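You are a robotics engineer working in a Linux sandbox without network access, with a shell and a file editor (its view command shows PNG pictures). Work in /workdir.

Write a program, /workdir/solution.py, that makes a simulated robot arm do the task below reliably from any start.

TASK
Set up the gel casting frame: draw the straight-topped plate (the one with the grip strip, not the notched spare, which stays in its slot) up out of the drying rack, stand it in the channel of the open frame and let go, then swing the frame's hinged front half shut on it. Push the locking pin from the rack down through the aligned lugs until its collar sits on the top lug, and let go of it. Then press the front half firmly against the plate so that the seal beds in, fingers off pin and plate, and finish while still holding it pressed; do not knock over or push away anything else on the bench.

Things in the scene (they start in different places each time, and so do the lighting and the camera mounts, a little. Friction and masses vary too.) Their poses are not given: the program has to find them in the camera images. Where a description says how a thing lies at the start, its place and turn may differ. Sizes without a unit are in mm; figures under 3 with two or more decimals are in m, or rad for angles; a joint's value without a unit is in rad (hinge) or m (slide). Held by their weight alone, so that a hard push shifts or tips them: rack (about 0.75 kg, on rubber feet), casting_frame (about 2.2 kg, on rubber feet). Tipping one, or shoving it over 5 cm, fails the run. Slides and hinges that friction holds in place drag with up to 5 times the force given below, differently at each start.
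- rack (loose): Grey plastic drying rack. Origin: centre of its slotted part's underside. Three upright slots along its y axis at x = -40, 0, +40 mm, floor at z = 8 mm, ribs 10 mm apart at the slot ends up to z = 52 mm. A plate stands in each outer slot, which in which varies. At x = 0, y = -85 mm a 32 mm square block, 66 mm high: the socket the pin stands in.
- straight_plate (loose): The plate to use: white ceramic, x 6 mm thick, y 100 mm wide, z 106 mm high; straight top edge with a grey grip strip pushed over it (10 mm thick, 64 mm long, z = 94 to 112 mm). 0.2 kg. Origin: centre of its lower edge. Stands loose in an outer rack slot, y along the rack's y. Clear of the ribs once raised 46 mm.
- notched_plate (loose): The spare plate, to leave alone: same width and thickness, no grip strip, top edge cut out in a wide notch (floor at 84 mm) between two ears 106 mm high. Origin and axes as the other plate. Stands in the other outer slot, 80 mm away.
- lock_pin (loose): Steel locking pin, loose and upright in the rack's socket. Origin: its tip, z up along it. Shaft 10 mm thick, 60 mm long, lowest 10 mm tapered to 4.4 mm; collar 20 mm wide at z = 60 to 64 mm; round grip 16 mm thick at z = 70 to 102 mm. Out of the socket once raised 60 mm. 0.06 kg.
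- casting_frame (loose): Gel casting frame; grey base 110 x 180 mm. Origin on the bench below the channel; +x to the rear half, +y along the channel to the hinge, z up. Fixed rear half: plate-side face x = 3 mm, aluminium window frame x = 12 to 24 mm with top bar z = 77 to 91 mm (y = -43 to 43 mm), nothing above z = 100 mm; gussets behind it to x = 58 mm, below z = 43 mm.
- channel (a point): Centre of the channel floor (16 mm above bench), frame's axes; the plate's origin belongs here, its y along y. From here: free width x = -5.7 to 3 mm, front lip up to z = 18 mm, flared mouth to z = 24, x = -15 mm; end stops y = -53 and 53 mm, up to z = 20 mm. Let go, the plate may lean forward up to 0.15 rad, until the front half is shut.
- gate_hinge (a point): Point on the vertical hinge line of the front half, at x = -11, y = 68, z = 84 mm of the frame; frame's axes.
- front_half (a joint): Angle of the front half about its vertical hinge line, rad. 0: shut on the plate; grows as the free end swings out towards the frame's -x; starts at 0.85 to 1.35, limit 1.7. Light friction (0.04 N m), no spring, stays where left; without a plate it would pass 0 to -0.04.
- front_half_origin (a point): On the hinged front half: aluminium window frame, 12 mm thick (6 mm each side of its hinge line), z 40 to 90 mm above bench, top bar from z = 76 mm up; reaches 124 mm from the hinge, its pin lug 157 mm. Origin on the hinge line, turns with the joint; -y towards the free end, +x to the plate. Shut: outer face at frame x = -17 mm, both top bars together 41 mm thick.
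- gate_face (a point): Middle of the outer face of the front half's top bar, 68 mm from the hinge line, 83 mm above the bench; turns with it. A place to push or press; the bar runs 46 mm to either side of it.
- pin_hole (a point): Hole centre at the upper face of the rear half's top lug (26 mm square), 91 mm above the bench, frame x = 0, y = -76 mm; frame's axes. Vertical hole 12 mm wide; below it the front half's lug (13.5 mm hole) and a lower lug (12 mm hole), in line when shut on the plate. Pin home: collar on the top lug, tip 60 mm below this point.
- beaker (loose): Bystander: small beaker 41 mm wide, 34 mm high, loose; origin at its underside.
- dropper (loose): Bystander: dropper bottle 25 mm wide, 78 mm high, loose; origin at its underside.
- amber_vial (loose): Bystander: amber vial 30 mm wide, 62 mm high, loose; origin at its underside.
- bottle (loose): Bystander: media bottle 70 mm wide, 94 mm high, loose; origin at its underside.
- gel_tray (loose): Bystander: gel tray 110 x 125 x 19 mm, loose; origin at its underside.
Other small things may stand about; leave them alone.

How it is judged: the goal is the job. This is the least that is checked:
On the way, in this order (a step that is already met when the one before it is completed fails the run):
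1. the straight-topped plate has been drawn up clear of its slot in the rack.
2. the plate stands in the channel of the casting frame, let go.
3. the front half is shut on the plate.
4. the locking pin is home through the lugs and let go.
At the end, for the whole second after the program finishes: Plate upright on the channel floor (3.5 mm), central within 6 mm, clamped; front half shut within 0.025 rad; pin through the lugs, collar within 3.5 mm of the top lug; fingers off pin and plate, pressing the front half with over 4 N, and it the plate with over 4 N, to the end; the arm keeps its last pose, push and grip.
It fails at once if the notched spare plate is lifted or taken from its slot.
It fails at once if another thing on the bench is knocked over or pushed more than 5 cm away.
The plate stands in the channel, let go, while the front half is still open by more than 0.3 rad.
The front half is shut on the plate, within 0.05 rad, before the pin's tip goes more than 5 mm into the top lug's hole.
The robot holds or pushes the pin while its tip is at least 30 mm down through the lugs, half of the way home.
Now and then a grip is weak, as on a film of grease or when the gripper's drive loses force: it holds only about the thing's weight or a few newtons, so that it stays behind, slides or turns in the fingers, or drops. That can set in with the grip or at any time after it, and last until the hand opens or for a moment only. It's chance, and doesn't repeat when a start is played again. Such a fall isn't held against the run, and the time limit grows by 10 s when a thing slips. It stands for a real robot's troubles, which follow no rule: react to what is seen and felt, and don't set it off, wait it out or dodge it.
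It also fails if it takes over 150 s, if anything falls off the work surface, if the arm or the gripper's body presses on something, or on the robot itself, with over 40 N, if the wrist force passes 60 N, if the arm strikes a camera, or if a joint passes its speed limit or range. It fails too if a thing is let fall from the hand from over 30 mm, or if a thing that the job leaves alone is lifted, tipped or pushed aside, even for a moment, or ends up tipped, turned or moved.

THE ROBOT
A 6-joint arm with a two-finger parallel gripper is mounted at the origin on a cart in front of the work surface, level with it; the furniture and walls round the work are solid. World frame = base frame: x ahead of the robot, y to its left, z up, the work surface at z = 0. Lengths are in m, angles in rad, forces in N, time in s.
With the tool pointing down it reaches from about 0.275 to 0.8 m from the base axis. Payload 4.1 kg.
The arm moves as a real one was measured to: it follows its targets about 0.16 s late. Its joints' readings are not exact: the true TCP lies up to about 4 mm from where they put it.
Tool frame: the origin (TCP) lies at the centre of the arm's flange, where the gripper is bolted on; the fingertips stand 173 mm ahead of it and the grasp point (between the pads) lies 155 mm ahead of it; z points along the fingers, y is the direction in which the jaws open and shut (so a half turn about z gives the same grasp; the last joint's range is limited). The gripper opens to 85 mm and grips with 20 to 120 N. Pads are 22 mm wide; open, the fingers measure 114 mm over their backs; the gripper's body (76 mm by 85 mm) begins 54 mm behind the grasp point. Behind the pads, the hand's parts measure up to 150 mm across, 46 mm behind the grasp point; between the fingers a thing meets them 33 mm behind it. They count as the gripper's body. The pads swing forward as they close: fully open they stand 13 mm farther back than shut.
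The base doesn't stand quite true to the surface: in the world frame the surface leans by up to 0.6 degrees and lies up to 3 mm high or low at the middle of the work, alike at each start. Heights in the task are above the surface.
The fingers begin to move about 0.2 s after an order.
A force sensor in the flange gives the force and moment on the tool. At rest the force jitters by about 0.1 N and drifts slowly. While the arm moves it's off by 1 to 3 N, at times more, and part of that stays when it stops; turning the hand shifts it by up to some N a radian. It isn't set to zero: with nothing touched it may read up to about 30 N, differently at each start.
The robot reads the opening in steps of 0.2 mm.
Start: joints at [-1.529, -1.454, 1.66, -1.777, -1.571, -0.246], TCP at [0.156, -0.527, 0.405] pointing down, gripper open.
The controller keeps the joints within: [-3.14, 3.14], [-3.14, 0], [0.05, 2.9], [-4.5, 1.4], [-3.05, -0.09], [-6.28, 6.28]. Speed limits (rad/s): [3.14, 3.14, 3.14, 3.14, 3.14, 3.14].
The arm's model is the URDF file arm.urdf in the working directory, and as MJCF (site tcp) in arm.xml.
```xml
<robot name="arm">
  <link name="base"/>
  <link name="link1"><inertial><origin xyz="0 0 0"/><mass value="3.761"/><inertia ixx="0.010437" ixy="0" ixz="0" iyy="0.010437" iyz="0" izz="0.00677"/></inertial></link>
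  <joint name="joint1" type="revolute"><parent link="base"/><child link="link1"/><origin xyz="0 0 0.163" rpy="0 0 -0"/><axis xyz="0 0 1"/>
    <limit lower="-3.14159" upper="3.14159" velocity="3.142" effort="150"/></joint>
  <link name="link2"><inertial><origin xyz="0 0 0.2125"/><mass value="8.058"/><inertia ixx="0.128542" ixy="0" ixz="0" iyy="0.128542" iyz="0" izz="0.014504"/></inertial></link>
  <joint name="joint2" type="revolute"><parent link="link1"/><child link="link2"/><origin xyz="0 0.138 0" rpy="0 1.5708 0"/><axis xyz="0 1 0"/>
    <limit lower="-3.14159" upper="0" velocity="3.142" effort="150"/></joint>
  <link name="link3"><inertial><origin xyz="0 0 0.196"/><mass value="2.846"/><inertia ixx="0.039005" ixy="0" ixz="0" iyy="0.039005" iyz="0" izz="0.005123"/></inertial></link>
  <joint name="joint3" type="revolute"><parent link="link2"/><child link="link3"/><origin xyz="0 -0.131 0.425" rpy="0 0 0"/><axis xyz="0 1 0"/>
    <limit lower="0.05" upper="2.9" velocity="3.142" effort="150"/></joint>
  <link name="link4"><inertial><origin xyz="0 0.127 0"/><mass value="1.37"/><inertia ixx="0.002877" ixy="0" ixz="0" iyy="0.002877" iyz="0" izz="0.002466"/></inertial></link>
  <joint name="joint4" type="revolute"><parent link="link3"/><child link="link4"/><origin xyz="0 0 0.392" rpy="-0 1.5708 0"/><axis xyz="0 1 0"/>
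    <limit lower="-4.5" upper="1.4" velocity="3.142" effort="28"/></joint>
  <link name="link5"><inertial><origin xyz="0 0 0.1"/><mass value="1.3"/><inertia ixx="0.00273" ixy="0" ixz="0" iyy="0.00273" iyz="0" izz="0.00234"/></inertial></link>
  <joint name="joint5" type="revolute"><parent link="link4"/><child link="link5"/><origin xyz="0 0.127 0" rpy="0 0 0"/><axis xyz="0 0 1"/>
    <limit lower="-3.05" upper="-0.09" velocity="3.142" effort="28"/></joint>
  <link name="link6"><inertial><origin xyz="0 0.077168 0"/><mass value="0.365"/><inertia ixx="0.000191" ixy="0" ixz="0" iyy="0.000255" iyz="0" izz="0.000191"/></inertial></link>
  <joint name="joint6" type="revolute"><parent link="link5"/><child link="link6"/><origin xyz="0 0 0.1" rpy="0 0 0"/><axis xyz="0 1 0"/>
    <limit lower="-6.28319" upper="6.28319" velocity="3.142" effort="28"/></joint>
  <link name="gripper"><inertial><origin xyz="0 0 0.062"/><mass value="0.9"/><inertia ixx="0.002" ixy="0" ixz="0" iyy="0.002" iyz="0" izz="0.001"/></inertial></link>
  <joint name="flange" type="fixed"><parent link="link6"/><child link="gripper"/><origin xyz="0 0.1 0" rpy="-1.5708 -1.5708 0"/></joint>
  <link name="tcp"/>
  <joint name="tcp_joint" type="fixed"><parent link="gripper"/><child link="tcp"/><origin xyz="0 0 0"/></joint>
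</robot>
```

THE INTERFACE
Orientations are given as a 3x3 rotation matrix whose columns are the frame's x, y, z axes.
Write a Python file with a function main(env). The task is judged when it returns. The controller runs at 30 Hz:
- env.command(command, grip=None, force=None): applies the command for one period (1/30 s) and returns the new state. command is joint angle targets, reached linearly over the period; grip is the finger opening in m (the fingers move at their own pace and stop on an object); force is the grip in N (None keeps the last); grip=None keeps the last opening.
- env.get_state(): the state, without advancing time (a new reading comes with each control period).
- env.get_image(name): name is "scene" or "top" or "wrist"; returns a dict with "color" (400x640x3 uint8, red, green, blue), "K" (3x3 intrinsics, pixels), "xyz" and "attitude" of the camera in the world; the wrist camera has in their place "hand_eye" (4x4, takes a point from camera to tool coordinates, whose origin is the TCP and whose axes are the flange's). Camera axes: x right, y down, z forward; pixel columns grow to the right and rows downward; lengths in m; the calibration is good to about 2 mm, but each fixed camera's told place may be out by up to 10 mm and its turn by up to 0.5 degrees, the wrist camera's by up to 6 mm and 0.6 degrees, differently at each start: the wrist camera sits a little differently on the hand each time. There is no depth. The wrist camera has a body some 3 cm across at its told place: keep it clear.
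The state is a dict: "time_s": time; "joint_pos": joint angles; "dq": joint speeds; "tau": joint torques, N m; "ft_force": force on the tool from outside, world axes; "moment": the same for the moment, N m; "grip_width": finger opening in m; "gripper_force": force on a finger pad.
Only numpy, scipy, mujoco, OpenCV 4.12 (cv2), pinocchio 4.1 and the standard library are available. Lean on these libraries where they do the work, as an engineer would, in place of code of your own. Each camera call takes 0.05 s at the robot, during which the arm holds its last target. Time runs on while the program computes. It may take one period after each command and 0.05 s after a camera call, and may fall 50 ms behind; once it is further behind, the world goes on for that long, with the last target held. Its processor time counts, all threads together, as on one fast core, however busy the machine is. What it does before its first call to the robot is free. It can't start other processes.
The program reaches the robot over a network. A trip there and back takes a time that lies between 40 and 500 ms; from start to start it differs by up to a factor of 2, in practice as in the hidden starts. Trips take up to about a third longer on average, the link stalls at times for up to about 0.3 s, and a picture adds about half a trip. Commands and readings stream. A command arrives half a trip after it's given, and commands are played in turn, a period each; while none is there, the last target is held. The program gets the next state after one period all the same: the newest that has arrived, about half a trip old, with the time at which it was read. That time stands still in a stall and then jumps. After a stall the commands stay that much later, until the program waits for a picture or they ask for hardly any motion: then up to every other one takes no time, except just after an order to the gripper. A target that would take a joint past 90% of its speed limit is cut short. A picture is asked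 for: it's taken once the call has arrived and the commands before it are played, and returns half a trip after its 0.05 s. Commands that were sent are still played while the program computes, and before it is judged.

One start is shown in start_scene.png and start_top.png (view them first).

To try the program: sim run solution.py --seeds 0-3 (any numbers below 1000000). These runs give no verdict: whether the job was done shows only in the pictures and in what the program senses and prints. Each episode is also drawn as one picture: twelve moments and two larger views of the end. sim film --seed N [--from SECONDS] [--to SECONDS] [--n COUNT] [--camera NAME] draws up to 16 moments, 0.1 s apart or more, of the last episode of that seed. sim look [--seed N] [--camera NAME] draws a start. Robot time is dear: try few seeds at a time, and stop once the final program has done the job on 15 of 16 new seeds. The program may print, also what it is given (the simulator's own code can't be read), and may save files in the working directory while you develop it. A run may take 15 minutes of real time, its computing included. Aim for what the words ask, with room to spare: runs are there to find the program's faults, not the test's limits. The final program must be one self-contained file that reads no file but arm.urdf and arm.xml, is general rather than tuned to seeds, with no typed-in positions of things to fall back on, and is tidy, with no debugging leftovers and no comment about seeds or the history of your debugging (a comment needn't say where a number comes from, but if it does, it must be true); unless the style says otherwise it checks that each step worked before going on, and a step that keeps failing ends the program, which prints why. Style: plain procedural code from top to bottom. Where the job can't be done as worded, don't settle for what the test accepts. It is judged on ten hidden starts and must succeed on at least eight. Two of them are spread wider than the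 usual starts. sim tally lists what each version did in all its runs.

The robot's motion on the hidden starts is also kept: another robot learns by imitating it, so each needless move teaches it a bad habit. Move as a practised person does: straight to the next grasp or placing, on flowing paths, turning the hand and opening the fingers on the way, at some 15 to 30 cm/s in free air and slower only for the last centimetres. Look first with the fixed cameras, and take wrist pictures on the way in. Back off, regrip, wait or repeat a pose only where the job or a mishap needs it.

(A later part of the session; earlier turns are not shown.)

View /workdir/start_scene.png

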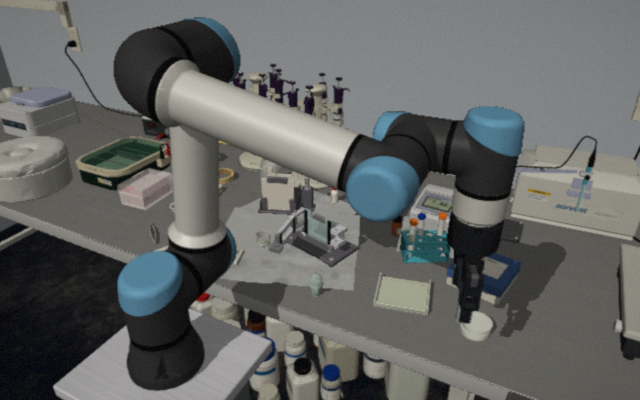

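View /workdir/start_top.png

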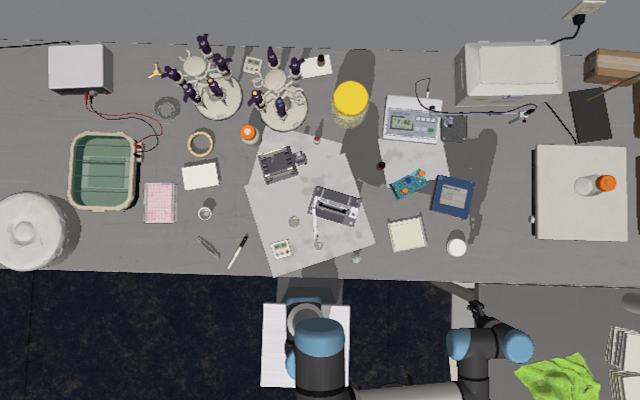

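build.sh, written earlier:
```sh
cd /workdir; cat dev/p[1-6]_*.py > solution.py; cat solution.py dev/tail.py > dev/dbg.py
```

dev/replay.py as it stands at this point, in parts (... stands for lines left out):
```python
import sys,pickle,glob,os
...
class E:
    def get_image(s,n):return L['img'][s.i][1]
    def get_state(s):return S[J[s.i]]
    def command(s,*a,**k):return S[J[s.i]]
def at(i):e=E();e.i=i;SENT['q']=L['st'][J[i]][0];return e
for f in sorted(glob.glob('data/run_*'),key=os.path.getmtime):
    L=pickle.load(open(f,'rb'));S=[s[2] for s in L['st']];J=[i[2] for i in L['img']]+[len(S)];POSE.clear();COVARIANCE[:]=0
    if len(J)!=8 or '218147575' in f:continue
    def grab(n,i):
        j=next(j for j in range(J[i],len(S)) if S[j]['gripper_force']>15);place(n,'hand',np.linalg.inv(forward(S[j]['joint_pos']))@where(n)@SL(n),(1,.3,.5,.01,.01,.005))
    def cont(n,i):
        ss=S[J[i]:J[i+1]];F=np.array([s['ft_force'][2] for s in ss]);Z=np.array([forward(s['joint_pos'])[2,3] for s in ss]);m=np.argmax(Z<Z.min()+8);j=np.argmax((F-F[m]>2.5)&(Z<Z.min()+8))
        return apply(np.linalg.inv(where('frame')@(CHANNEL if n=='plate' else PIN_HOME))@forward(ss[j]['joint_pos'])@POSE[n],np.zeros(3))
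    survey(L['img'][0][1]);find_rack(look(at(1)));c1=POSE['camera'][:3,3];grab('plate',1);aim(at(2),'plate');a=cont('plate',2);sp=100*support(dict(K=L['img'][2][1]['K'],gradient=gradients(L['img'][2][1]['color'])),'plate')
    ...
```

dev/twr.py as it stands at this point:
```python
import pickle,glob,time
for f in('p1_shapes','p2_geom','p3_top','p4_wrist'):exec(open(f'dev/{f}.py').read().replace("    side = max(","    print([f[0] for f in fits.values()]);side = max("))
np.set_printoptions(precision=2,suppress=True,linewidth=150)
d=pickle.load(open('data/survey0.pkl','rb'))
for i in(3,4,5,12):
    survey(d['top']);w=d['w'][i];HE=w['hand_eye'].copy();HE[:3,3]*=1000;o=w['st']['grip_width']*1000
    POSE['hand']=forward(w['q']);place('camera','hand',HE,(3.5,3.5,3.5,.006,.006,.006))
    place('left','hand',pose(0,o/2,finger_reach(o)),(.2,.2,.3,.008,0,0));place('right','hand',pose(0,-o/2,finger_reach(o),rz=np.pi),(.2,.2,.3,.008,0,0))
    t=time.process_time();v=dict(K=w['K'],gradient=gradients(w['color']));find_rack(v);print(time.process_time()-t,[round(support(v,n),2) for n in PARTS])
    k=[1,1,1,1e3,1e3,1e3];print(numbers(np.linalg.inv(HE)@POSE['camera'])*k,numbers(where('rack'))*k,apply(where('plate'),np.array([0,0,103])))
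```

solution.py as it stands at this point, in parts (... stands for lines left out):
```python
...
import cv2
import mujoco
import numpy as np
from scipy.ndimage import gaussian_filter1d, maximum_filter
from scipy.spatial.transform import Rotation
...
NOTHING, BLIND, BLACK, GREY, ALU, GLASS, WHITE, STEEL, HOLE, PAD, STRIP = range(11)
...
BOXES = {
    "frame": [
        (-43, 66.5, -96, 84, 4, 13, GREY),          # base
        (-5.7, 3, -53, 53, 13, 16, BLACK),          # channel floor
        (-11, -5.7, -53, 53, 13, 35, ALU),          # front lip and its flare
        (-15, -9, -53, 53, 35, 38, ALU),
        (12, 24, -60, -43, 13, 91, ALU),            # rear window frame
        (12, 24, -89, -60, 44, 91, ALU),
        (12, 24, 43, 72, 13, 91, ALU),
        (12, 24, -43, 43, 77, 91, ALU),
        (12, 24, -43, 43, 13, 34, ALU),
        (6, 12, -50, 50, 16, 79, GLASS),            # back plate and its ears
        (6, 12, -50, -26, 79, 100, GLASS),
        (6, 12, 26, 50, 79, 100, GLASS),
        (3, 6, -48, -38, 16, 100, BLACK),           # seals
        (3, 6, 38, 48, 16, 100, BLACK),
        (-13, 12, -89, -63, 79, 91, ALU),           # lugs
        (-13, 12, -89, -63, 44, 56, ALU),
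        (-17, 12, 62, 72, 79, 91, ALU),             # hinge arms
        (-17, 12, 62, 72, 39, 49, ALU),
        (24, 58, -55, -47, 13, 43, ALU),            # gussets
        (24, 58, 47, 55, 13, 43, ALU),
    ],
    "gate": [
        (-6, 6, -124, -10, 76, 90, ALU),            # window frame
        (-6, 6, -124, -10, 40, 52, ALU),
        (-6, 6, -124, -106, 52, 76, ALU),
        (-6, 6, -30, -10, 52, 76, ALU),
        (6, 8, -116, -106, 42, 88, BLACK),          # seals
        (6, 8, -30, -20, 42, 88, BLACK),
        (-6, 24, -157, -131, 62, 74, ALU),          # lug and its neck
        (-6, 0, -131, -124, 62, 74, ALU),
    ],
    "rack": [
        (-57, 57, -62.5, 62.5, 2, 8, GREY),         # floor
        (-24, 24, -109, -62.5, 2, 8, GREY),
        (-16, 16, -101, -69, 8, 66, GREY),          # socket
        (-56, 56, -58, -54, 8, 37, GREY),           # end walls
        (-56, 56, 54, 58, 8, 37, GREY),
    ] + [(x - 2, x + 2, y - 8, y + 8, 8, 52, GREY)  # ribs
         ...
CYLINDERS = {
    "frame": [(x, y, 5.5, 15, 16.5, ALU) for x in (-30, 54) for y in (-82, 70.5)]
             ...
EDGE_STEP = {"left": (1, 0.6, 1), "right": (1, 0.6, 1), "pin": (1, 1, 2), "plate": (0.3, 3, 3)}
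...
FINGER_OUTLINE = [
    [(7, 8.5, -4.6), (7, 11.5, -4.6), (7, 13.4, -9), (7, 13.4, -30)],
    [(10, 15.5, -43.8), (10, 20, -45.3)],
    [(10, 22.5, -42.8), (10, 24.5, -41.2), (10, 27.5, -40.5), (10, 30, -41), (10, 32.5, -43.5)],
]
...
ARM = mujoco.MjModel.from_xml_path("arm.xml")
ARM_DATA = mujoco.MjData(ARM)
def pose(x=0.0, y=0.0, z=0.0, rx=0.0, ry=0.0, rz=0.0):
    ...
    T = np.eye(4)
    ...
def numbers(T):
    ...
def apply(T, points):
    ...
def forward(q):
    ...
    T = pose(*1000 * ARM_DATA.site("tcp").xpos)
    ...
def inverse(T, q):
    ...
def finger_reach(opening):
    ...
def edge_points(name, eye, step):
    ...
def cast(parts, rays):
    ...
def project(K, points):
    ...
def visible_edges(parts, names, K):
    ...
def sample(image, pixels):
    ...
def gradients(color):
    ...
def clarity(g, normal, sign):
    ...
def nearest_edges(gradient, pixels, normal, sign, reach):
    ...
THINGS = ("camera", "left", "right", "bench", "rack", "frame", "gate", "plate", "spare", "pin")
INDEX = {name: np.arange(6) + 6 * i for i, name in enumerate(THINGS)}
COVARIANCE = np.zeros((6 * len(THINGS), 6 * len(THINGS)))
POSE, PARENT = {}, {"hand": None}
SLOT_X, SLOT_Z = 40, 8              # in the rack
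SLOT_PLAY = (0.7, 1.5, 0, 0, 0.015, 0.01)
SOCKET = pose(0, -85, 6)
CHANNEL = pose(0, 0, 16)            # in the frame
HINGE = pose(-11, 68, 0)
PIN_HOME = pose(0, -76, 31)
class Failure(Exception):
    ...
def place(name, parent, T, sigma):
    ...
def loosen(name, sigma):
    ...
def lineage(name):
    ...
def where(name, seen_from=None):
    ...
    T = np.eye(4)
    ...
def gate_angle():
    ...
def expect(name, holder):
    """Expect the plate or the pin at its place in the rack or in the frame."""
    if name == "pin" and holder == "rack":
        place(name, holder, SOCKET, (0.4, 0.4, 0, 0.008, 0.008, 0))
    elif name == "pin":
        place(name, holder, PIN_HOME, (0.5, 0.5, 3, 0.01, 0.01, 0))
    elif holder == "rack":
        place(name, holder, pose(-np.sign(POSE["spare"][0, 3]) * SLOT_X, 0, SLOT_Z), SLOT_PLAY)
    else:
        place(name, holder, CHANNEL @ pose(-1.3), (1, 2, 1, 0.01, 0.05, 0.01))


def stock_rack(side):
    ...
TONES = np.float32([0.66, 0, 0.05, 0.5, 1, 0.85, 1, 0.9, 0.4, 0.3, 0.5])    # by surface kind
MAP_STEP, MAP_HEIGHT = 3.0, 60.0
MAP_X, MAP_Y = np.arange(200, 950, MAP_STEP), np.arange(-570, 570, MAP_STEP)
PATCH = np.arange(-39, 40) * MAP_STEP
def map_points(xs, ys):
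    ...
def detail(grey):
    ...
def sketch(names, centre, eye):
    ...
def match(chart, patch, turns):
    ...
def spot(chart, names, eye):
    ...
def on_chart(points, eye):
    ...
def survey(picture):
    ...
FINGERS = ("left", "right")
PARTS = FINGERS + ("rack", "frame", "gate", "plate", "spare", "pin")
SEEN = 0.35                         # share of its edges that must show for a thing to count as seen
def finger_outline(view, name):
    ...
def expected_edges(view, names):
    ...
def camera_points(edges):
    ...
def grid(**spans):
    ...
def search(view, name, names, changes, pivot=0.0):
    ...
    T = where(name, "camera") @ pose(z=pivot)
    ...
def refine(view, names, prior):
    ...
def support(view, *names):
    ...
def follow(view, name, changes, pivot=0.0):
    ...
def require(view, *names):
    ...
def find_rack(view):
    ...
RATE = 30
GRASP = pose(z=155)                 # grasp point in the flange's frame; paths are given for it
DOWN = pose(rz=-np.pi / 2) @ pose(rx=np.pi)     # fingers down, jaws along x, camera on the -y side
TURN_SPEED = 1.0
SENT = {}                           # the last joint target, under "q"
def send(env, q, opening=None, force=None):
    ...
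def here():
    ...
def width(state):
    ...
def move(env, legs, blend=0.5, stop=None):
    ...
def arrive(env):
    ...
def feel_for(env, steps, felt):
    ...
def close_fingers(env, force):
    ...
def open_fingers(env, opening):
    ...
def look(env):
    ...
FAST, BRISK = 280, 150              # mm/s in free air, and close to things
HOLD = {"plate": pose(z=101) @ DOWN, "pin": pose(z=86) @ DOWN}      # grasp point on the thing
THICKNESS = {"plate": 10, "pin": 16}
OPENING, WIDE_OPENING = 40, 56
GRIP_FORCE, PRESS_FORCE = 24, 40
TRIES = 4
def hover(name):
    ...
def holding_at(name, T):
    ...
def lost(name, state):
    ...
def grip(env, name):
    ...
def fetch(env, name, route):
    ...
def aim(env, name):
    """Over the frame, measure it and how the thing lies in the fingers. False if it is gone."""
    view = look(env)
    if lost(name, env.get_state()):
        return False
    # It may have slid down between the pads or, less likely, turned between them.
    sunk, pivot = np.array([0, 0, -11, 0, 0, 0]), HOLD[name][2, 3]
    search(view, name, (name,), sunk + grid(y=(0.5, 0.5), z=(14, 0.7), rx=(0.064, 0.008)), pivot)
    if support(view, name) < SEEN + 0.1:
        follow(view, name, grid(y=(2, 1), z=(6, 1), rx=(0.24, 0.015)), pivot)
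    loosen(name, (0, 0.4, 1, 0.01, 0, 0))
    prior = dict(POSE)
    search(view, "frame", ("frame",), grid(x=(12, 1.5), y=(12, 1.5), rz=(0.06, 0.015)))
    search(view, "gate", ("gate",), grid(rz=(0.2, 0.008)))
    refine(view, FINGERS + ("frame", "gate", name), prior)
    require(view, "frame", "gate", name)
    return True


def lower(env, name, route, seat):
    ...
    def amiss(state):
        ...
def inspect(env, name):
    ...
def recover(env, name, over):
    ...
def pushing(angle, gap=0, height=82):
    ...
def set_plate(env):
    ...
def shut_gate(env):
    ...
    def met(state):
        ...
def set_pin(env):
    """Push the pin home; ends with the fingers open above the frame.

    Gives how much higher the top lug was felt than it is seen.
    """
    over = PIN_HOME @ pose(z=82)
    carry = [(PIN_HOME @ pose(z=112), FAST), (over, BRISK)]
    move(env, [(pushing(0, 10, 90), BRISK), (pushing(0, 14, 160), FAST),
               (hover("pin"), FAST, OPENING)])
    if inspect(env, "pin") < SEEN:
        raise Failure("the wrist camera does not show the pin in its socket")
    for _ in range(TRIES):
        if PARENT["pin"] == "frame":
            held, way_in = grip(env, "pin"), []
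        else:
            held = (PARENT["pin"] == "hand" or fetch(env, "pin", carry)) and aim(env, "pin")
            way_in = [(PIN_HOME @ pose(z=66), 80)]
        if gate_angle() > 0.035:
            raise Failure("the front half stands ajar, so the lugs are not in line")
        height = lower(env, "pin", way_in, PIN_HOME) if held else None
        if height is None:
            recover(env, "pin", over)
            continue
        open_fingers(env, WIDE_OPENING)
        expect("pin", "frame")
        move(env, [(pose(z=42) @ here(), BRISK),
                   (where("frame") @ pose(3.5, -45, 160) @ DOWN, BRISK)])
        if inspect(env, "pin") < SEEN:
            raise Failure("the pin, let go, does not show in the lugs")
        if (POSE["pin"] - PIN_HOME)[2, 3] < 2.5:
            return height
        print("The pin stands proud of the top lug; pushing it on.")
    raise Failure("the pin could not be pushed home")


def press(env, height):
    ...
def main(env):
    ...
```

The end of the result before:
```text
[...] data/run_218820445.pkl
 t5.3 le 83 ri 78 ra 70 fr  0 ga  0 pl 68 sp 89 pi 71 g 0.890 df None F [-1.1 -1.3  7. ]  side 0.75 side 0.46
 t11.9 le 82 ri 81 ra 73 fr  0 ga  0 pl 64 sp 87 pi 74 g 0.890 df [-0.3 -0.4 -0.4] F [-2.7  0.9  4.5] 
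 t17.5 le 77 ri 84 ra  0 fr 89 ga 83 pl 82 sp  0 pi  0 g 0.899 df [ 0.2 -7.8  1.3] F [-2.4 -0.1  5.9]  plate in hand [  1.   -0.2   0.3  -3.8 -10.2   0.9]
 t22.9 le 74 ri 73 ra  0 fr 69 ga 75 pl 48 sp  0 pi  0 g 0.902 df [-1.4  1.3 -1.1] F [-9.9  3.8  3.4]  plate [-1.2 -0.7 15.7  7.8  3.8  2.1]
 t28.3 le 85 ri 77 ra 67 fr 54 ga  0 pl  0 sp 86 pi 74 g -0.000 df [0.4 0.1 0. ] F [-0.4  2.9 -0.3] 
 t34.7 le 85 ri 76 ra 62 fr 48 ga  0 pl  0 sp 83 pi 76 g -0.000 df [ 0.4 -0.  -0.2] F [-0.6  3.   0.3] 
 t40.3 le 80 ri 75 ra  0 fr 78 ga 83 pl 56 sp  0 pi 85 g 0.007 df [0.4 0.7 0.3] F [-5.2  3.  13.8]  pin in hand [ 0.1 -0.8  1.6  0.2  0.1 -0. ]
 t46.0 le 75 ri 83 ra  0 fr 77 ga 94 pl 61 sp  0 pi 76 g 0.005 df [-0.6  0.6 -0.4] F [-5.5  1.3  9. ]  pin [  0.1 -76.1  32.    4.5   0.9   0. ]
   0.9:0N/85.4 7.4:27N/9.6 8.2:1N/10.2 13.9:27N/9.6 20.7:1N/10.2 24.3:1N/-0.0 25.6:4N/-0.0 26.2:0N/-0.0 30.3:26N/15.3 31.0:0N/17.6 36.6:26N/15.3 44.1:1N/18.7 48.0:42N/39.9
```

```bash
cd /workdir; cat > /tmp/inj.py <<'E'

_todo={'plate','pin'};_aim=aim
def aim(env,name):
    if name in _todo:
        _todo.remove(name);print('inject',name)
        for k in range(12):send(env,SENT['q'],20 if k<5 else 0)
    return _aim(env,name)
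E
cat dev/dbg.py /tmp/inj.py > dev/inj2.py; sim run dev/inj2.py --seeds 20 | grep -v 'printed'; python dev/summ.py 1;python dev/show.py $(ls -t data/run_*|head -1) >/dev/null
```

View /tmp/a.png

```text
seed 20: ran (21.62 s, 0.68 s of it while the program computed)
  peaks (forces smoothed over 0.04 s; joint_speed as a share of its limit): {'wrist_N': 2.62, 'joint_speed': 0.21}
    inject plate
    The plate is not in the fingers; looking for it.
    Stopped: the plate has fallen, and stands neither in the rack nor in the frame.
    data/run_218973854.pkl
seed 20 drawn, picture: /workdir/pics/film_29_20.png
1 run
data/run_218973854.pkl
 t5.6 le 81 ri 78 ra 69 fr 29 ga  0 pl 68 sp 92 pi 87 g 1.175 df None F [ 0.8  0.4 -3.5]  side 0.47 side 0.74
 t14.5 le 87 ri 87 ra 49 fr 57 ga 54 pl 23 sp  0 pi  0 g 1.172 df [-3.6  1.7 -0.8] F [-1.5 -1.5  0.6]  plate [-1.4  0.3 16.  -0.9  8.6  4. ]
 t18.3 le 83 ri 83 ra 75 fr 39 ga  0 pl 17 sp 92 pi 79 g 1.172 df [-0.1 -0.1  0. ] F [0. 0. 0.] 
   0.9:0N/85.4 7.9:28N/9.6 11.9:0N/0.0
```

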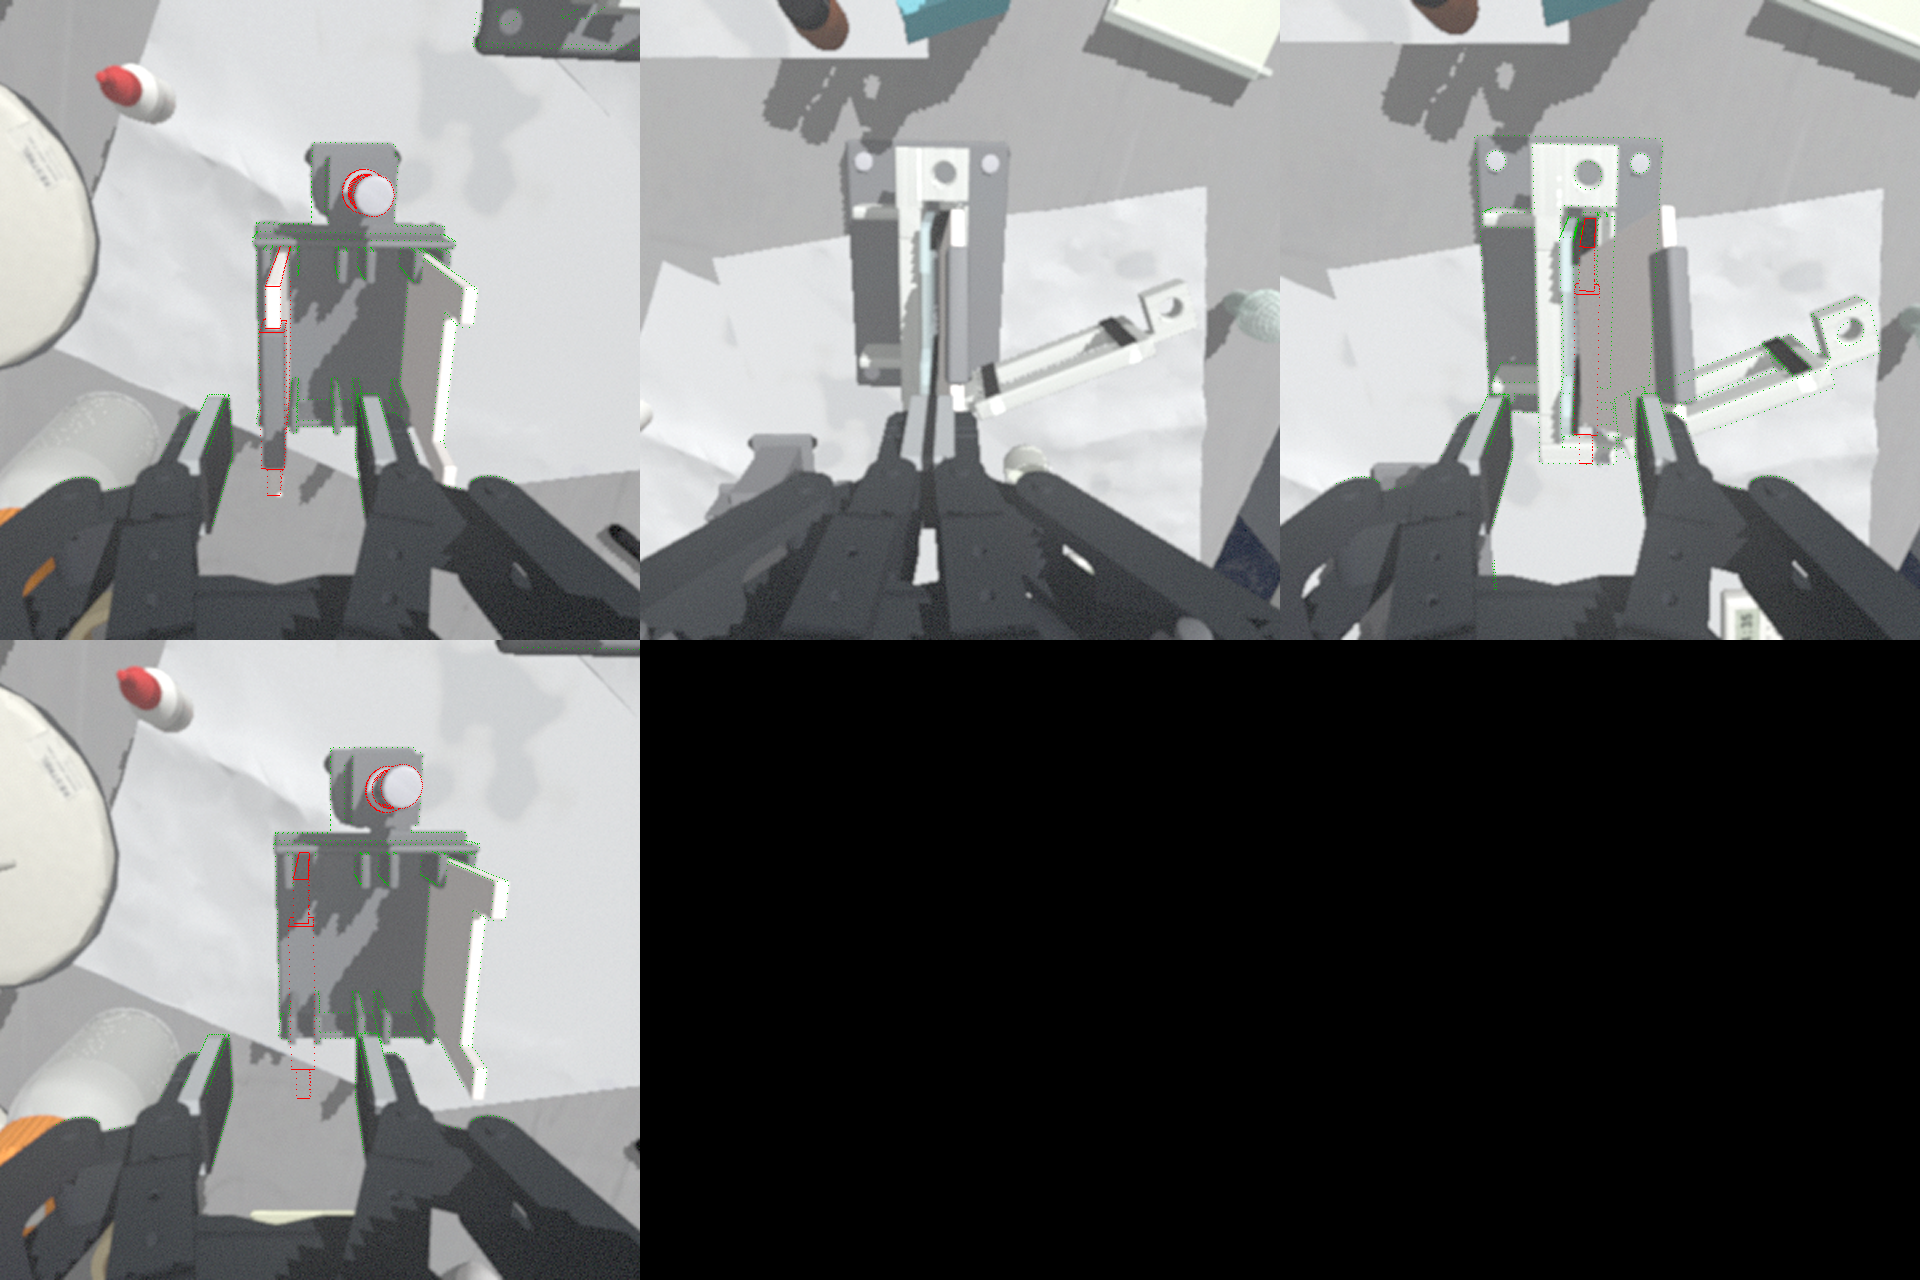

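```bash
cd /workdir; export OMP_NUM_THREADS=1 OPENBLAS_NUM_THREADS=1; python - <<'E'
exec(open('dev/sub.py').read())
sub('dev/p6_job.py','x=(12, 1.5), y=(12, 1.5)','x=(12, 1.5), y=(18, 1.5)')
s=open('dev/replay.py').read();a=s.index("    survey(L")
s=s[:a]+'''    survey(L['img'][0][1]);g=POSE['plate'][0,3];v=look(at(1));find_rack(v);s1=support(v,'plate');ok=g*POSE['plate'][0,3]>0;grab('plate',1);aim(at(2),'plate')
    expect('plate','frame');s3=inspect(at(3),'plate');p=(POSE['plate']-CHANNEL)[:3,3]
    place("gate","frame",HINGE,(0,0,0,0,0,.03));place("plate","frame",CHANNEL,np.zeros(6));s4=inspect(at(4),'pin');grab('pin',4);aim(at(5),'pin');expect('pin','frame');s6=inspect(at(6),'pin')
    print(f[9:18],ok,100*np.array([s1,s3,s4,s6]),p,(POSE['pin']-PIN_HOME)[:3,3])
'''
open('dev/replay2.py','w').write(s)
E
sh dev/build.sh; python dev/replay2.py solution.py; sed -i "s/{'plate','pin'}/{'pin'}/" /tmp/inj.py; cat dev/dbg.py /tmp/inj.py > dev/inj2.py; sim run dev/inj2.py --seeds 20 | grep -v 'printed'; python dev/summ.py 1
```

```text
216999331 True [73.6 69.2 76.1 69.9] [-0.9 -0.9  0.5] [0.1 0.3 0.8]
217151030 True [77.  74.7 70.  59.5] [-1.3 -0.2 -0.2] [-0.3 -0.3  0.8]
217151592 True [66.3 70.9 62.  60.2] [-1.2 -2.1  0.4] [ 0.1  0.1 -0.6]
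217153146 True [74.5 65.7 56.1 69.7] [-1.1 -0.7 -0.1] [-0.  -0.   0.7]
217154557 True [72.5 69.1 60.8 61.4] [-1.3 -2.  -0.4] [-0.1  0.  -1.1]
217513950 True [68.4 61.3 74.3 71. ] [-1.5 -0.4  0.5] [ 0.  -0.1  0.7]
217516215 True [71.  73.3 58.6 60.6] [-1.3 -0.8  0.4] [-0.1  0.2 -1.4]
217518056 True [77.  66.1 68.9 70. ] [-1.3 -1.3  0.4] [-0.  -0.   1.1]
217519107 True [62.3 71.4 55.9 75.2] [-1.7 -1.2  0.6] [ 0.  -0.1  2.4]
217564751 True [65.6 78.3 56.5 67.6] [-1.5 -0.2  0.5] [-0.3  0.1  0.6]
217565079 True [60.6 80.8 64.3 72.5] [-1.3 -2.6  0.1] [-0.1 -0.   0.1]
218146522 True [73.9 79.2 64.  66.4] [-1.2 -1.7 -0.5] [ 0.2  0.2 -1.3]
218147333 True [76.5 69.3 77.1 62.6] [-1.4 -1.8  0.3] [-0.2  0.  -0.5]
218148306 True [62.7 76.8 79.1 75.9] [-1.5 -2.6 -0.5] [0.1 0.  2.5]
218193754 True [71.3 76.8 74.  61.7] [-1.5 -1.  -0.3] [-0.   0.2 -1.2]
218196318 True [79.1 74.  74.5 65.4] [-0.9 -0.1 -0. ] [ 0.3 -0.2  0.9]
218196399 True [74.5 68.  59.  70.1] [-1.4 -2.1  0. ] [ 0.  -0.1 -0.2]
218198118 True [65.1 79.4 60.1 82.5] [-1.3 -0.9 -1. ] [-0.   0.1 -1.6]
seed 20: ran (44.99 s, 1.05 s of it while the program computed)
  peaks (forces smoothed over 0.04 s; joint_speed as a share of its limit): {'wrist_N': 10.89, 'joint_speed': 0.22}
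    inject pin
    The pin is not in the fingers; looking for it.
    Done: the plate is clamped, the pin is home and the front half is held pressed.
    data/run_219093302.pkl
seed 20 drawn, picture: /workdir/pics/film_30_20.png
1 run
data/run_219093302.pkl
 t5.7 le 82 ri 79 ra 69 fr 35 ga  0 pl 69 sp 91 pi 87 g 1.175 df None F [ 1.3  0.5 -3.2]  side 0.47 side 0.74
 t11.5 le 77 ri 72 ra 17 fr 81 ga 68 pl 77 sp  0 pi  0 g 1.160 df [-3.5  0.8 -0.8] F [-1.8  2.2 10.4]  plate in hand [-0.2 -0.3 -0.4  4.3  2.3  0.4]
 t17.4 le 69 ri 70 ra 27 fr 74 ga 74 pl 77 sp  0 pi  0 g 1.160 df [-0.9 -0.2  0.6] F [-10.8   4.3   4.8]  plate [-1.6 -0.8 15.4  0.9  8.3 -1.6]
 t23.9 le 85 ri 83 ra 70 fr 45 ga 25 pl 12 sp 89 pi 80 g -0.000 df [ 0.  -0.1 -0.1] F [1.4 2.7 0.6] 
 t32.4 le 85 ri 82 ra  0 fr 75 ga 89 pl 34 sp  0 pi 67 g 0.005 df [ 1.3  0.5 -0.3] F [-0.7  1.3 10.3]  pin [  0.1 -76.1  31.5  -0.9  -5.1   0. ]
 t38.9 le 84 ri 77 ra 32 fr 72 ga 89 pl 43 sp  0 pi 67 g 0.005 df [-0.   0.4 -0.6] F [-8.7  5.8 14.3]  pin [  0.2 -76.2  31.8   2.1  -3.9   0. ]
   1.0:0N/85.4 7.9:28N/9.6 15.0:0N/11.0 20.3:1N/-0.0 21.1:4N/-0.0 21.8:0N/-0.0 25.9:26N/15.1 26.2:22N/15.3 29.9:0N/0.0 34.5:26N/15.1 36.8:0N/18.7 41.0:41N/39.9
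```

```bash
cd /workdir; export OMP_NUM_THREADS=1 OPENBLAS_NUM_THREADS=1; python - <<'E'
exec(open('dev/sub.py').read())
sub('dev/p6_job.py','[2, 3] < 2.5','[2, 3] < 3.5','pose(3.5, -45, 160)','pose(3.5, -58, 160)')
sub('dev/p3_top.py','(0.5, 0.5, 3, 0.01, 0.01, 0)','(0.4, 0.4, 1, 0.008, 0.008, 0)')
sub('dev/replay2.py',"aim(at(2),'plate')","aim(at(2),'plate');a=cont('plate',2)","    print(f[9:18],ok,100*np.array([s1,s3,s4,s6]),p,","    v=look(at(6));search(v,'plate',('plate',),grid(y=(4,.2),x=(1,.5)));print(f[9:18],'aimed %.1f pic3 %.1f pic6 %.1f'%(a[1],p[1],POSE['plate'][1,3]),")
E
sh dev/build.sh; python dev/replay2.py solution.py
```

```text
216999331 aimed 0.7 pic3 -0.9 pic6 0.8 [0.1 0.3 0.3]
217151030 aimed 0.2 pic3 -0.2 pic6 0.8 [-0.2 -0.2  0.1]
217151592 aimed -0.4 pic3 -2.1 pic6 -0.8 [-0.1  0.1 -0.1]
217153146 aimed 0.6 pic3 -0.7 pic6 0.2 [ 0.1 -0.   0.2]
217154557 aimed 0.1 pic3 -2.0 pic6 -0.8 [-0.1  0.  -0.1]
217513950 aimed 0.4 pic3 -0.4 pic6 1.8 [0.  0.  0.2]
217516215 aimed 0.4 pic3 -0.8 pic6 -0.8 [-0.2  0.1 -0.1]
217518056 aimed 0.2 pic3 -1.3 pic6 0.6 [-0.1  0.   0.3]
217519107 aimed -0.4 pic3 -1.2 pic6 0.8 [ 0.  -0.   0.5]
217564751 aimed 0.5 pic3 -0.2 pic6 0.8 [-0.2  0.1  0.3]
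217565079 aimed -1.5 pic3 -2.6 pic6 -2.0 [-0.1 -0.1  0.1]
218146522 aimed 0.3 pic3 -1.7 pic6 0.4 [ 0.2  0.1 -0.3]
218147333 aimed 0.4 pic3 -1.8 pic6 -0.2 [-0.2 -0.1 -0.1]
218148306 aimed -1.0 pic3 -2.6 pic6 0.6 [ 0.1 -0.   2.8]
218193754 aimed 0.4 pic3 -1.0 pic6 0.0 [ 0.   0.1 -0.2]
218196318 aimed 0.4 pic3 -0.1 pic6 0.4 [ 0.2 -0.1  0.1]
218196399 aimed 0.7 pic3 -2.1 pic6 -1.4 [ 0.1 -0.1 -0.1]
218198118 aimed 0.2 pic3 -0.9 pic6 0.8 [-0.1  0.  -0.5]
```

```bash
cd /workdir; python - <<'E'
import re
for f in('p3_top',):
    s=open(f'dev/{f}.py').read();open(f'dev/{f}.py','w').write('\n'+s)
E
sh dev/build.sh; wc -l solution.py; awk 'length>100{print FNR": "length}' solution.py; sed -n '1,25p;235,640p' solution.py
```

```text
934 solution.py
643: 102
"""Set up the gel casting frame: plate into the channel, front half shut, pin home, press.

Lengths are in mm, angles in rad, forces in N. Poses are 4x4 matrices. The things are found by
fitting the edges of simple solid models to the pictures: roughly in the fixed cameras, then
finely in the wrist camera, whose place on the hand is fitted too, from the fingers it sees.
"""
import cv2
import mujoco
import numpy as np
from scipy.ndimage import gaussian_filter1d, maximum_filter
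from scipy.spatial.transform import Rotation

cv2.setNumThreads(1)

# ---------------------------------------------------------------- shapes

# Surface kinds. Edges next to BLIND solids, which wrap the hand's linkage, are not used.
NOTHING, BLIND, BLACK, GREY, ALU, GLASS, WHITE, STEEL, HOLE, PAD, STRIP = range(11)

# Boxes: x0, x1, y0, y1, z0, z1, kind.
BOXES = {
    "frame": [
        (-43, 66.5, -96, 84, 4, 13, GREY),          # base
        (-5.7, 3, -53, 53, 13, 16, BLACK),          # channel floor
        (-11, -5.7, -53, 53, 13, 35, ALU),          # front lip and its flare
                         cast(parts, np.vstack([rays - aside, rays + aside, rays])))
    weight = np.where(kind[0] != kind[1], 1.0, 0.4 * (face[0] != face[1])) * np.minimum(length, 1)
    pixel = project(K, points)
    keep = ((depth[2] > points[:, 2] - 0.3) & (weight > 0.05) & (kind != BLIND).all(0)
            & (points[:, 2] > 50) & (pixel > 4).all(1) & (pixel < (635, 395)).all(1))
    darker = (kind[:2] == BLACK) | ((kind[:2] == STRIP) & (kind[1::-1] == WHITE))
    sign = 1.0 * darker[0] - darker[1]
    edges = {"owner": np.array(owner), "local": np.vstack(local), "normal": normal[:, :2],
             "weight": weight, "sign": sign}
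    return {key: value[keep] for key, value in edges.items()}


def sample(image, pixels):
    pixels = np.float32(pixels)
    return cv2.remap(image, pixels, None, cv2.INTER_LINEAR, borderMode=cv2.BORDER_CONSTANT)


def gradients(color):
    """Brightness gradient relative to the brightness nearby, so that shadows dim it less."""
    grey = cv2.transform(np.float32(color), np.full((1, 3), 1 / 3))
    scale = 8 * (cv2.dilate(grey, np.ones((7, 7))) + 25)
    return cv2.merge([cv2.Sobel(grey, -1, 1, 0) / scale, cv2.Sobel(grey, -1, 0, 1) / scale])


def clarity(g, normal, sign):
    """Gradients' strength along the normals, and how clear an edge (0 to 1) that makes."""
    normal, sign = np.float32(normal), np.float32(sign)
    across = g[..., 0] * normal[..., 0] + g[..., 1] * normal[..., 1]
    across = np.abs(across) * (sign * across >= 0)
    aligned = across ** 2 / (g[..., 0] ** 2 + g[..., 1] ** 2 + 1e-6)
    return across, aligned ** 2 * across ** 2 / (across ** 2 + 0.012 ** 2)


def nearest_edges(gradient, pixels, normal, sign, reach):
    """Offset along each normal to the likeliest edge within reach, and how clear that edge is."""
    offsets = np.arange(-reach - 1, reach + 1.1, 0.5)
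    g = sample(gradient, pixels[:, None] + offsets[:, None] * normal[:, None])
    across, clear = clarity(gaussian_filter1d(g, 0.8, axis=1), normal[:, None], sign[:, None])
    before, here, after = across[:, :-2], across[:, 1:-1], across[:, 2:]
    clear = clear[:, 1:-1] * (here > before) * (here >= after)
    best = np.arange(len(pixels)), (clear * np.exp(-(offsets[1:-1] / reach) ** 2)).argmax(1)
    fraction = (after - before)[best] / (np.abs(2 * here - before - after)[best] + 1e-9) / 4
    return offsets[1:-1][best[1]] + np.clip(fraction, -0.25, 0.25), clear[best]


# ---------------------------------------------------------------- what is known of the scene

# Each thing has a pose in its parent's frame; COVARIANCE spans small changes to all of them.
THINGS = ("camera", "left", "right", "bench", "rack", "frame", "gate", "plate", "spare", "pin")
INDEX = {name: np.arange(6) + 6 * i for i, name in enumerate(THINGS)}
COVARIANCE = np.zeros((6 * len(THINGS), 6 * len(THINGS)))
POSE, PARENT = {}, {"hand": None}

SLOT_X, SLOT_Z = 40, 8              # in the rack
SLOT_PLAY = (0.7, 1.5, 0, 0, 0.015, 0.01)
SOCKET = pose(0, -85, 6)
CHANNEL = pose(0, 0, 16)            # in the frame
HINGE = pose(-11, 68, 0)
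PIN_HOME = pose(0, -76, 31)


class Failure(Exception):
    """A step cannot be done; the message says why."""


def place(name, parent, T, sigma):
    """Set a thing's pose in its parent afresh, with the given uncertainty."""
    POSE[name], PARENT[name] = T, parent
    COVARIANCE[INDEX[name], :] = COVARIANCE[:, INDEX[name]] = 0
    loosen(name, sigma)


def loosen(name, sigma):
    COVARIANCE[INDEX[name], INDEX[name]] += np.square(sigma)


def lineage(name):
    return [name] + lineage(PARENT[name]) if name else []


def where(name, seen_from=None):
    """Pose of a thing in the world, or in another thing's frame."""
    T = np.eye(4)
    for link in lineage(name):
        T = POSE[link] @ T
    return np.linalg.inv(where(seen_from)) @ T if seen_from else T


def gate_angle():
    return -numbers(POSE["gate"])[5]


def expect(name, holder):
    """Expect the plate or the pin at its place in the rack or in the frame."""
    if name == "pin" and holder == "rack":
        place(name, holder, SOCKET, (0.4, 0.4, 0, 0.008, 0.008, 0))
    elif name == "pin":
        place(name, holder, PIN_HOME, (0.4, 0.4, 1, 0.008, 0.008, 0))
    elif holder == "rack":
        place(name, holder, pose(-np.sign(POSE["spare"][0, 3]) * SLOT_X, 0, SLOT_Z), SLOT_PLAY)
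    else:
        place(name, holder, CHANNEL @ pose(-1.3), (1, 2, 1, 0.01, 0.05, 0.01))


def stock_rack(side):
    """Expect the plate in the outer slot on that side (+1 or -1), the spare in the other."""
    place("spare", "rack", pose(-side * SLOT_X, 0, SLOT_Z), SLOT_PLAY)
    expect("plate", "rack")
    expect("pin", "rack")


# ---------------------------------------------------------------- rough search from above

TONES = np.float32([0.66, 0, 0.05, 0.5, 1, 0.85, 1, 0.9, 0.4, 0.3, 0.5])    # by surface kind
MAP_STEP, MAP_HEIGHT = 3.0, 60.0
MAP_X, MAP_Y = np.arange(200, 950, MAP_STEP), np.arange(-570, 570, MAP_STEP)
PATCH = np.arange(-39, 40) * MAP_STEP


def map_points(xs, ys):
    return np.stack(np.broadcast_arrays(xs[None], ys[:, None], MAP_HEIGHT), -1)


def detail(grey):
    """Fine light and dark structure, with strong contrasts capped."""
    return np.tanh((cv2.GaussianBlur(grey, None, 0.7) - cv2.GaussianBlur(grey, None, 2.0)) / 0.06)


def sketch(names, centre, eye):
    """How the parts should look from the eye, on a patch of the map about the centre."""
    fine = (PATCH[:, None] + (-MAP_STEP / 4, MAP_STEP / 4)).ravel()
    rays = map_points(centre[0] + fine, centre[1] + fine).reshape(-1, 3) - eye
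    _, kind, face = cast({name: pose(*-eye) @ where(name) for name in names}, rays)
    tone = TONES[kind] * np.where((face == 2) | (kind == NOTHING), 1, 0.55)
    patch = np.float32(tone).reshape(len(PATCH), 2, len(PATCH), 2).mean((1, 3))
    return detail(cv2.GaussianBlur(patch, None, 0.5))


def match(chart, patch, turns):
    """Best correlation, and the turn that gives it, for each place of the patch on the chart."""
    middle = (len(PATCH) // 2,) * 2
    scores = np.array([
        cv2.matchTemplate(chart, cv2.warpAffine(
            patch, cv2.getRotationMatrix2D(middle, -np.degrees(turn), 1), patch.shape,
            flags=cv2.INTER_CUBIC), cv2.TM_CCORR) for turn in turns])
    return scores.max(0) / (patch ** 2).sum(), turns[scores.argmax(0)]


def spot(chart, names, eye):
    """Find the first of the parts, which carries the others. Gives the chart's patch about it."""
    name, size = names[0], len(PATCH)
    place(name, "bench", pose(), (4, 4, 0.3, 0.002, 0.002, 0.04))
    bands = []
    for rows in np.array_split(np.arange(len(MAP_Y) - size + 1), 5):
        centre = MAP_X.mean(), MAP_Y[rows].mean() - PATCH[0]
        POSE[name] = pose(*centre)
        bands.append(match(chart[rows[0]:rows[-1] + size], sketch(names, centre, eye),
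                           np.radians(np.arange(-72, 73, 6.0))))
    score, turn = np.concatenate(bands, axis=1)
    peaks = np.argwhere(score == maximum_filter(score, 15))
    found = []
    for row, col in peaks[np.argsort(-score[tuple(peaks.T)])[:6]]:
        centre = MAP_X[col] - PATCH[0], MAP_Y[row] - PATCH[0]
        POSE[name] = pose(*centre, rz=turn[row, col])
        near = np.pad(chart, 8)[row:row + size + 16, col:col + size + 16]
        fit, extra = match(near, sketch(names, centre, eye), np.radians(np.arange(-6.5, 7)))
        i, j = np.unravel_index(fit.argmax(), fit.shape)
        T = pose(MAP_STEP * (j - 8), MAP_STEP * (i - 8)) @ POSE[name] @ pose(rz=extra[i, j])
        found.append((fit[i, j], T, near[i:i + size, j:j + size]))
    likeness, POSE[name], patch = max(found, key=lambda item: item[0])
    if likeness < 0.3:
        raise Failure(f"the top camera does not show the {name}")
    return patch


def on_chart(points, eye):
    spots = eye[:2] + (points - eye)[..., :2] * (MAP_HEIGHT - eye[2]) / (points - eye)[..., 2:]
    return (spots - (MAP_X[0], MAP_Y[0])) / MAP_STEP


def survey(picture):
    """Find the rack and the frame in the top camera's picture, to a centimetre or two."""
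    eye = 1000 * picture["xyz"]
    pixels = project(picture["K"], (map_points(MAP_X, MAP_Y) - eye) @ picture["attitude"])
    grey = sample(np.float32(picture["color"]).mean(2), pixels)
    chart = detail(grey / np.percentile(grey, 99.5))
    place("bench", None, pose(), np.zeros(6))
    spot(chart, ("frame",), eye)

    # The front half shows as a bright bar running out from the hinge.
    angles = np.arange(0.5, 1.7, 0.015)
    bar = np.array([(0, -y, 90) for y in range(30, 122, 4)])
    bars = np.array([apply(POSE["frame"] @ HINGE @ pose(rz=-a), bar) for a in angles])
    brightness = gaussian_filter1d(sample(chart, on_chart(bars, eye)).sum(1), 2)
    place("gate", "frame", HINGE @ pose(rz=-angles[brightness.argmax()]), (0, 0, 0, 0, 0, 0.05))

    # With the frame blanked out, find the rack and guess which slot the plate is in.
    base = np.array([(-42, -95, 40), (67, -95, 40), (67, 85, 40), (-42, 85, 40)])
    cv2.fillConvexPoly(chart, np.int32(on_chart(apply(POSE["frame"], base), eye)), 0)
    stock_rack(1)
    seen = spot(chart, ("rack", "plate", "spare", "pin"), eye)
    fits = {}
    for side in (-1, 1):
        stock_rack(side)
        patch = sketch(("rack", "plate", "spare"), POSE["rack"][:2, 3], eye)
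        fits[side] = (patch * seen).sum() / np.linalg.norm(patch)
    stock_rack(max(fits, key=fits.get))

    # The bench's frame, between the two, carries the errors that they share.
    bench = pose(*(POSE["rack"][:2, 3] + POSE["frame"][:2, 3]) / 2)
    place("bench", None, bench, (12, 12, 3, 0.008, 0.008, 0.005))
    for name in ("rack", "frame"):
        POSE[name] = np.linalg.inv(bench) @ POSE[name]


# ---------------------------------------------------------------- fine fit in the wrist camera

FINGERS = ("left", "right")
PARTS = FINGERS + ("rack", "frame", "gate", "plate", "spare", "pin")
SEEN = 0.35                         # share of its edges that must show for a thing to count as seen


def finger_outline(view, name):
    """Edge points, as visible_edges gives them, along the outline of that finger."""
    side = 1 if name == "left" else -1
    lines = [np.linspace(a, b, 5) * (side, 1, 1)
             for line in FINGER_OUTLINE for a, b in zip(line, line[1:])]
    along = np.diff(project(view["K"], apply(where(name, "camera"), np.array(lines))), axis=1)
    normal = along.reshape(-1, 2)[:, ::-1] * (-1, 1)
    return {"owner": np.full(len(normal), name),
            "local": np.vstack([(line[1:] + line[:-1]) / 2 for line in lines]),
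            "normal": normal / np.linalg.norm(normal, axis=1)[:, None],
            "weight": np.ones(len(normal)), "sign": np.full(len(normal), -side)}


def expected_edges(view, names):
    """The named parts' edge points in the wrist picture, as things are believed to lie."""
    sets = [visible_edges({name: where(name, "camera") for name in PARTS}, names, view["K"])]
    sets += [finger_outline(view, name) for name in names if name in FINGERS]
    edges = {key: np.concatenate([each[key] for each in sets]) for key in sets[0]}
    if PARENT["pin"] != "hand":     # the dark rings on its grip can be told apart only close up
        edges["weight"][(edges["owner"] == "pin") & (edges["sign"] != 0)] *= 0.05
    return edges


def camera_points(edges):
    points = edges["local"].copy()
    for name in set(edges["owner"]):
        own = edges["owner"] == name
        points[own] = apply(where(name, "camera"), points[own])
    return points


def grid(**spans):
    """Small pose changes: every mix of the given (limit, step) along x, y, z, rx, ry, rz."""
    axes = [np.arange(-spans[k][0], spans[k][0] + 1e-6, spans[k][1]) if k in spans else [0.0]
            for k in ("x", "y", "z", "rx", "ry", "rz")]
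    return np.stack(np.meshgrid(*axes), -1).reshape(-1, 6)


def search(view, name, names, changes, pivot=0.0):
    """Give a thing the change of pose that lays the named parts best on the picture's edges.

    Turns are about the point at height `pivot` on the thing's z axis.
    """
    edges = expected_edges(view, names)
    if len(edges["weight"]) < 8:
        return
    edges = {key: value[::len(value) // 300 + 1] for key, value in edges.items()}
    T = where(name, "camera") @ pose(z=pivot)
    local = np.float32(apply(np.linalg.inv(T), camera_points(edges)))
    turns = np.float32(T[:3, :3] @ Rotation.from_rotvec(changes[:, 3:]).as_matrix())
    points = local @ turns.transpose(0, 2, 1) + np.float32(apply(T, changes[:, :3]))[:, None]
    g = sample(view["gradient"], project(np.float32(view["K"]), points))
    score = clarity(g, edges["normal"], edges["sign"])[1] @ np.float32(edges["weight"])
    score *= 1 - np.linalg.norm(changes[:, 3:], axis=1)     # of two like fits, the smaller turn
    change = pose(z=pivot) @ pose(*changes[score.argmax()]) @ pose(z=-pivot)
    POSE[name] = POSE[name] @ (np.linalg.inv(change) if name == "camera" else change)


def refine(view, names, prior):
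    """Kalman update of all poses from the named parts' edges, starting where search left them."""
    for reach in (3.0, 1.6):
        edges = expected_edges(view, names)
        if len(edges["weight"]) < 8:
            return
        for _ in range(4):
            points, normal = camera_points(edges), edges["normal"]
            miss, clear = nearest_edges(view["gradient"], project(view["K"], points), normal,
                                        edges["sign"], reach)
            weight = clear * edges["weight"] / (1 + (2.5 * miss / reach) ** 2) ** 2
            pull = np.c_[normal, -(normal * points[:, :2]).sum(1) / points[:, 2]]
            pull *= view["K"][0, 0] / points[:, 2:]
            jacobian = []
            for name in THINGS:
                T = where(name, "camera")
                moved = np.isin(edges["owner"], [p for p in PARTS if name in lineage(p)])[:, None]
                block = np.c_[pull @ T[:3, :3], np.cross(points - T[:3, 3], pull) @ T[:3, :3]]
                jacobian.append(-block if name == "camera" else block * moved)
            J = np.hstack(jacobian)
            offset = np.concatenate([numbers(np.linalg.inv(prior[n]) @ POSE[n]) for n in THINGS])
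            posterior = np.linalg.solve(
                np.eye(len(offset)) + COVARIANCE @ (J.T * weight) @ J, COVARIANCE)
            offset = posterior @ (J.T @ (weight * (miss + J @ offset)))
            for name in THINGS:
                POSE[name] = prior[name] @ pose(*offset[INDEX[name]])
    COVARIANCE[:] = (posterior + posterior.T) / 2


def support(view, *names):
    """Share of the parts' expected edges that the picture shows."""
    edges = expected_edges(view, names)
    if len(edges["weight"]) < 8:
        return 0.0
    miss, clear = nearest_edges(view["gradient"], project(view["K"], camera_points(edges)),
                                edges["normal"], edges["sign"], 1.0)
    return np.average((clear > 0.2) & (np.abs(miss) < 1), weights=edges["weight"])


def follow(view, name, changes, pivot=0.0):
    """If the thing shows clearly better after one of the changes, take it to have moved so."""
    expected, before = POSE[name], support(view, name)
    search(view, name, (name,), changes, pivot)
    if support(view, name) < before + 0.15:
        POSE[name] = expected


def require(view, *names):
    for name in names:
        if support(view, name) < SEEN:
            raise Failure(f"the wrist camera does not show the {name} where it should be")


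def find_rack(view):
    """First close look: place the camera on the hand, then the rack, and tell the plates apart."""
    names = ("rack", "plate", "spare", "pin")
    prior, spread = dict(POSE), COVARIANCE.copy()
    search(view, "camera", FINGERS, grid(x=(7, 1), y=(7, 1), z=(6, 2)))
    search(view, "rack", names, grid(x=(30, 2), y=(30, 2), rz=(0.06, 0.03)))
    search(view, "rack", names, grid(x=(2, 1), y=(2, 1), z=(6, 3), rz=(0.015, 0.015)))
    start, fits = dict(POSE), []
    for side in (-1, 1):
        POSE.update(start)
        COVARIANCE[:] = spread
        stock_rack(side)
        prior.update(plate=POSE["plate"], spare=POSE["spare"])
        refine(view, FINGERS + names, prior)
        fits.append((support(view, "plate", "spare"), dict(POSE), COVARIANCE.copy()))
    _, poses, COVARIANCE[:] = max(fits, key=lambda fit: fit[0])
    POSE.update(poses)
    require(view, "rack", "plate", "spare")


# ---------------------------------------------------------------- arm, gripper and camera

RATE = 30
GRASP = pose(z=155)                 # grasp point in the flange's frame; paths are given for it
DOWN = pose(rz=-np.pi / 2) @ pose(rx=np.pi)     # fingers down, jaws along x, camera on the -y side
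TURN_SPEED = 1.0
SENT = {}                           # the last joint target, under "q"


def send(env, q, opening=None, force=None):
    SENT["q"] = q
    return env.command(q, grip=None if opening is None else opening / 1000, force=force)


def here():
    return forward(SENT["q"]) @ GRASP


def width(state):
    return 1000 * state["grip_width"]


def move(env, legs, blend=0.5, stop=None):
    """Take the grasp point along legs (pose, speed in mm/s[, finger opening]) in one flowing move.

    Corners and changes of speed are rounded over `blend` seconds. Gives False, having halted,
    as soon as stop(state) holds.
    """
    start = here()
    knots, times = [np.zeros(6)], [0.0]
    for T, speed, *_ in legs:
        knots.append(numbers(np.linalg.inv(start) @ T))
        way = knots[-1] - knots[-2]
        times.append(times[-1] + max(np.linalg.norm(way[:3]) / speed,
                                     np.linalg.norm(way[3:]) / TURN_SPEED, 1e-3))
    lags = np.linspace(0, blend, 41)
    window = np.hanning(41) / np.hanning(41).sum()
    for t in np.arange(1, (times[-1] + blend) * RATE + 1) / RATE:
        point = [np.interp(t - lags, times, column) @ window for column in np.transpose(knots)]
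        openings = [leg[2] for leg, begin in zip(legs, times)
                    if len(leg) > 2 and t > begin + blend / 2]
        q = inverse(start @ pose(*point) @ np.linalg.inv(GRASP), SENT["q"])
        step = q - SENT["q"]
        state = send(env, q, openings[-1] if openings else None)
        if stop and stop(state):
            for share in np.linspace(1, 0, 2 + int(np.abs(step).max() / 0.003))[1:-1]:
                send(env, SENT["q"] + share * step)
            return False
    return True


def arrive(env):
    """Hold the target until the readings have caught up with it."""
```

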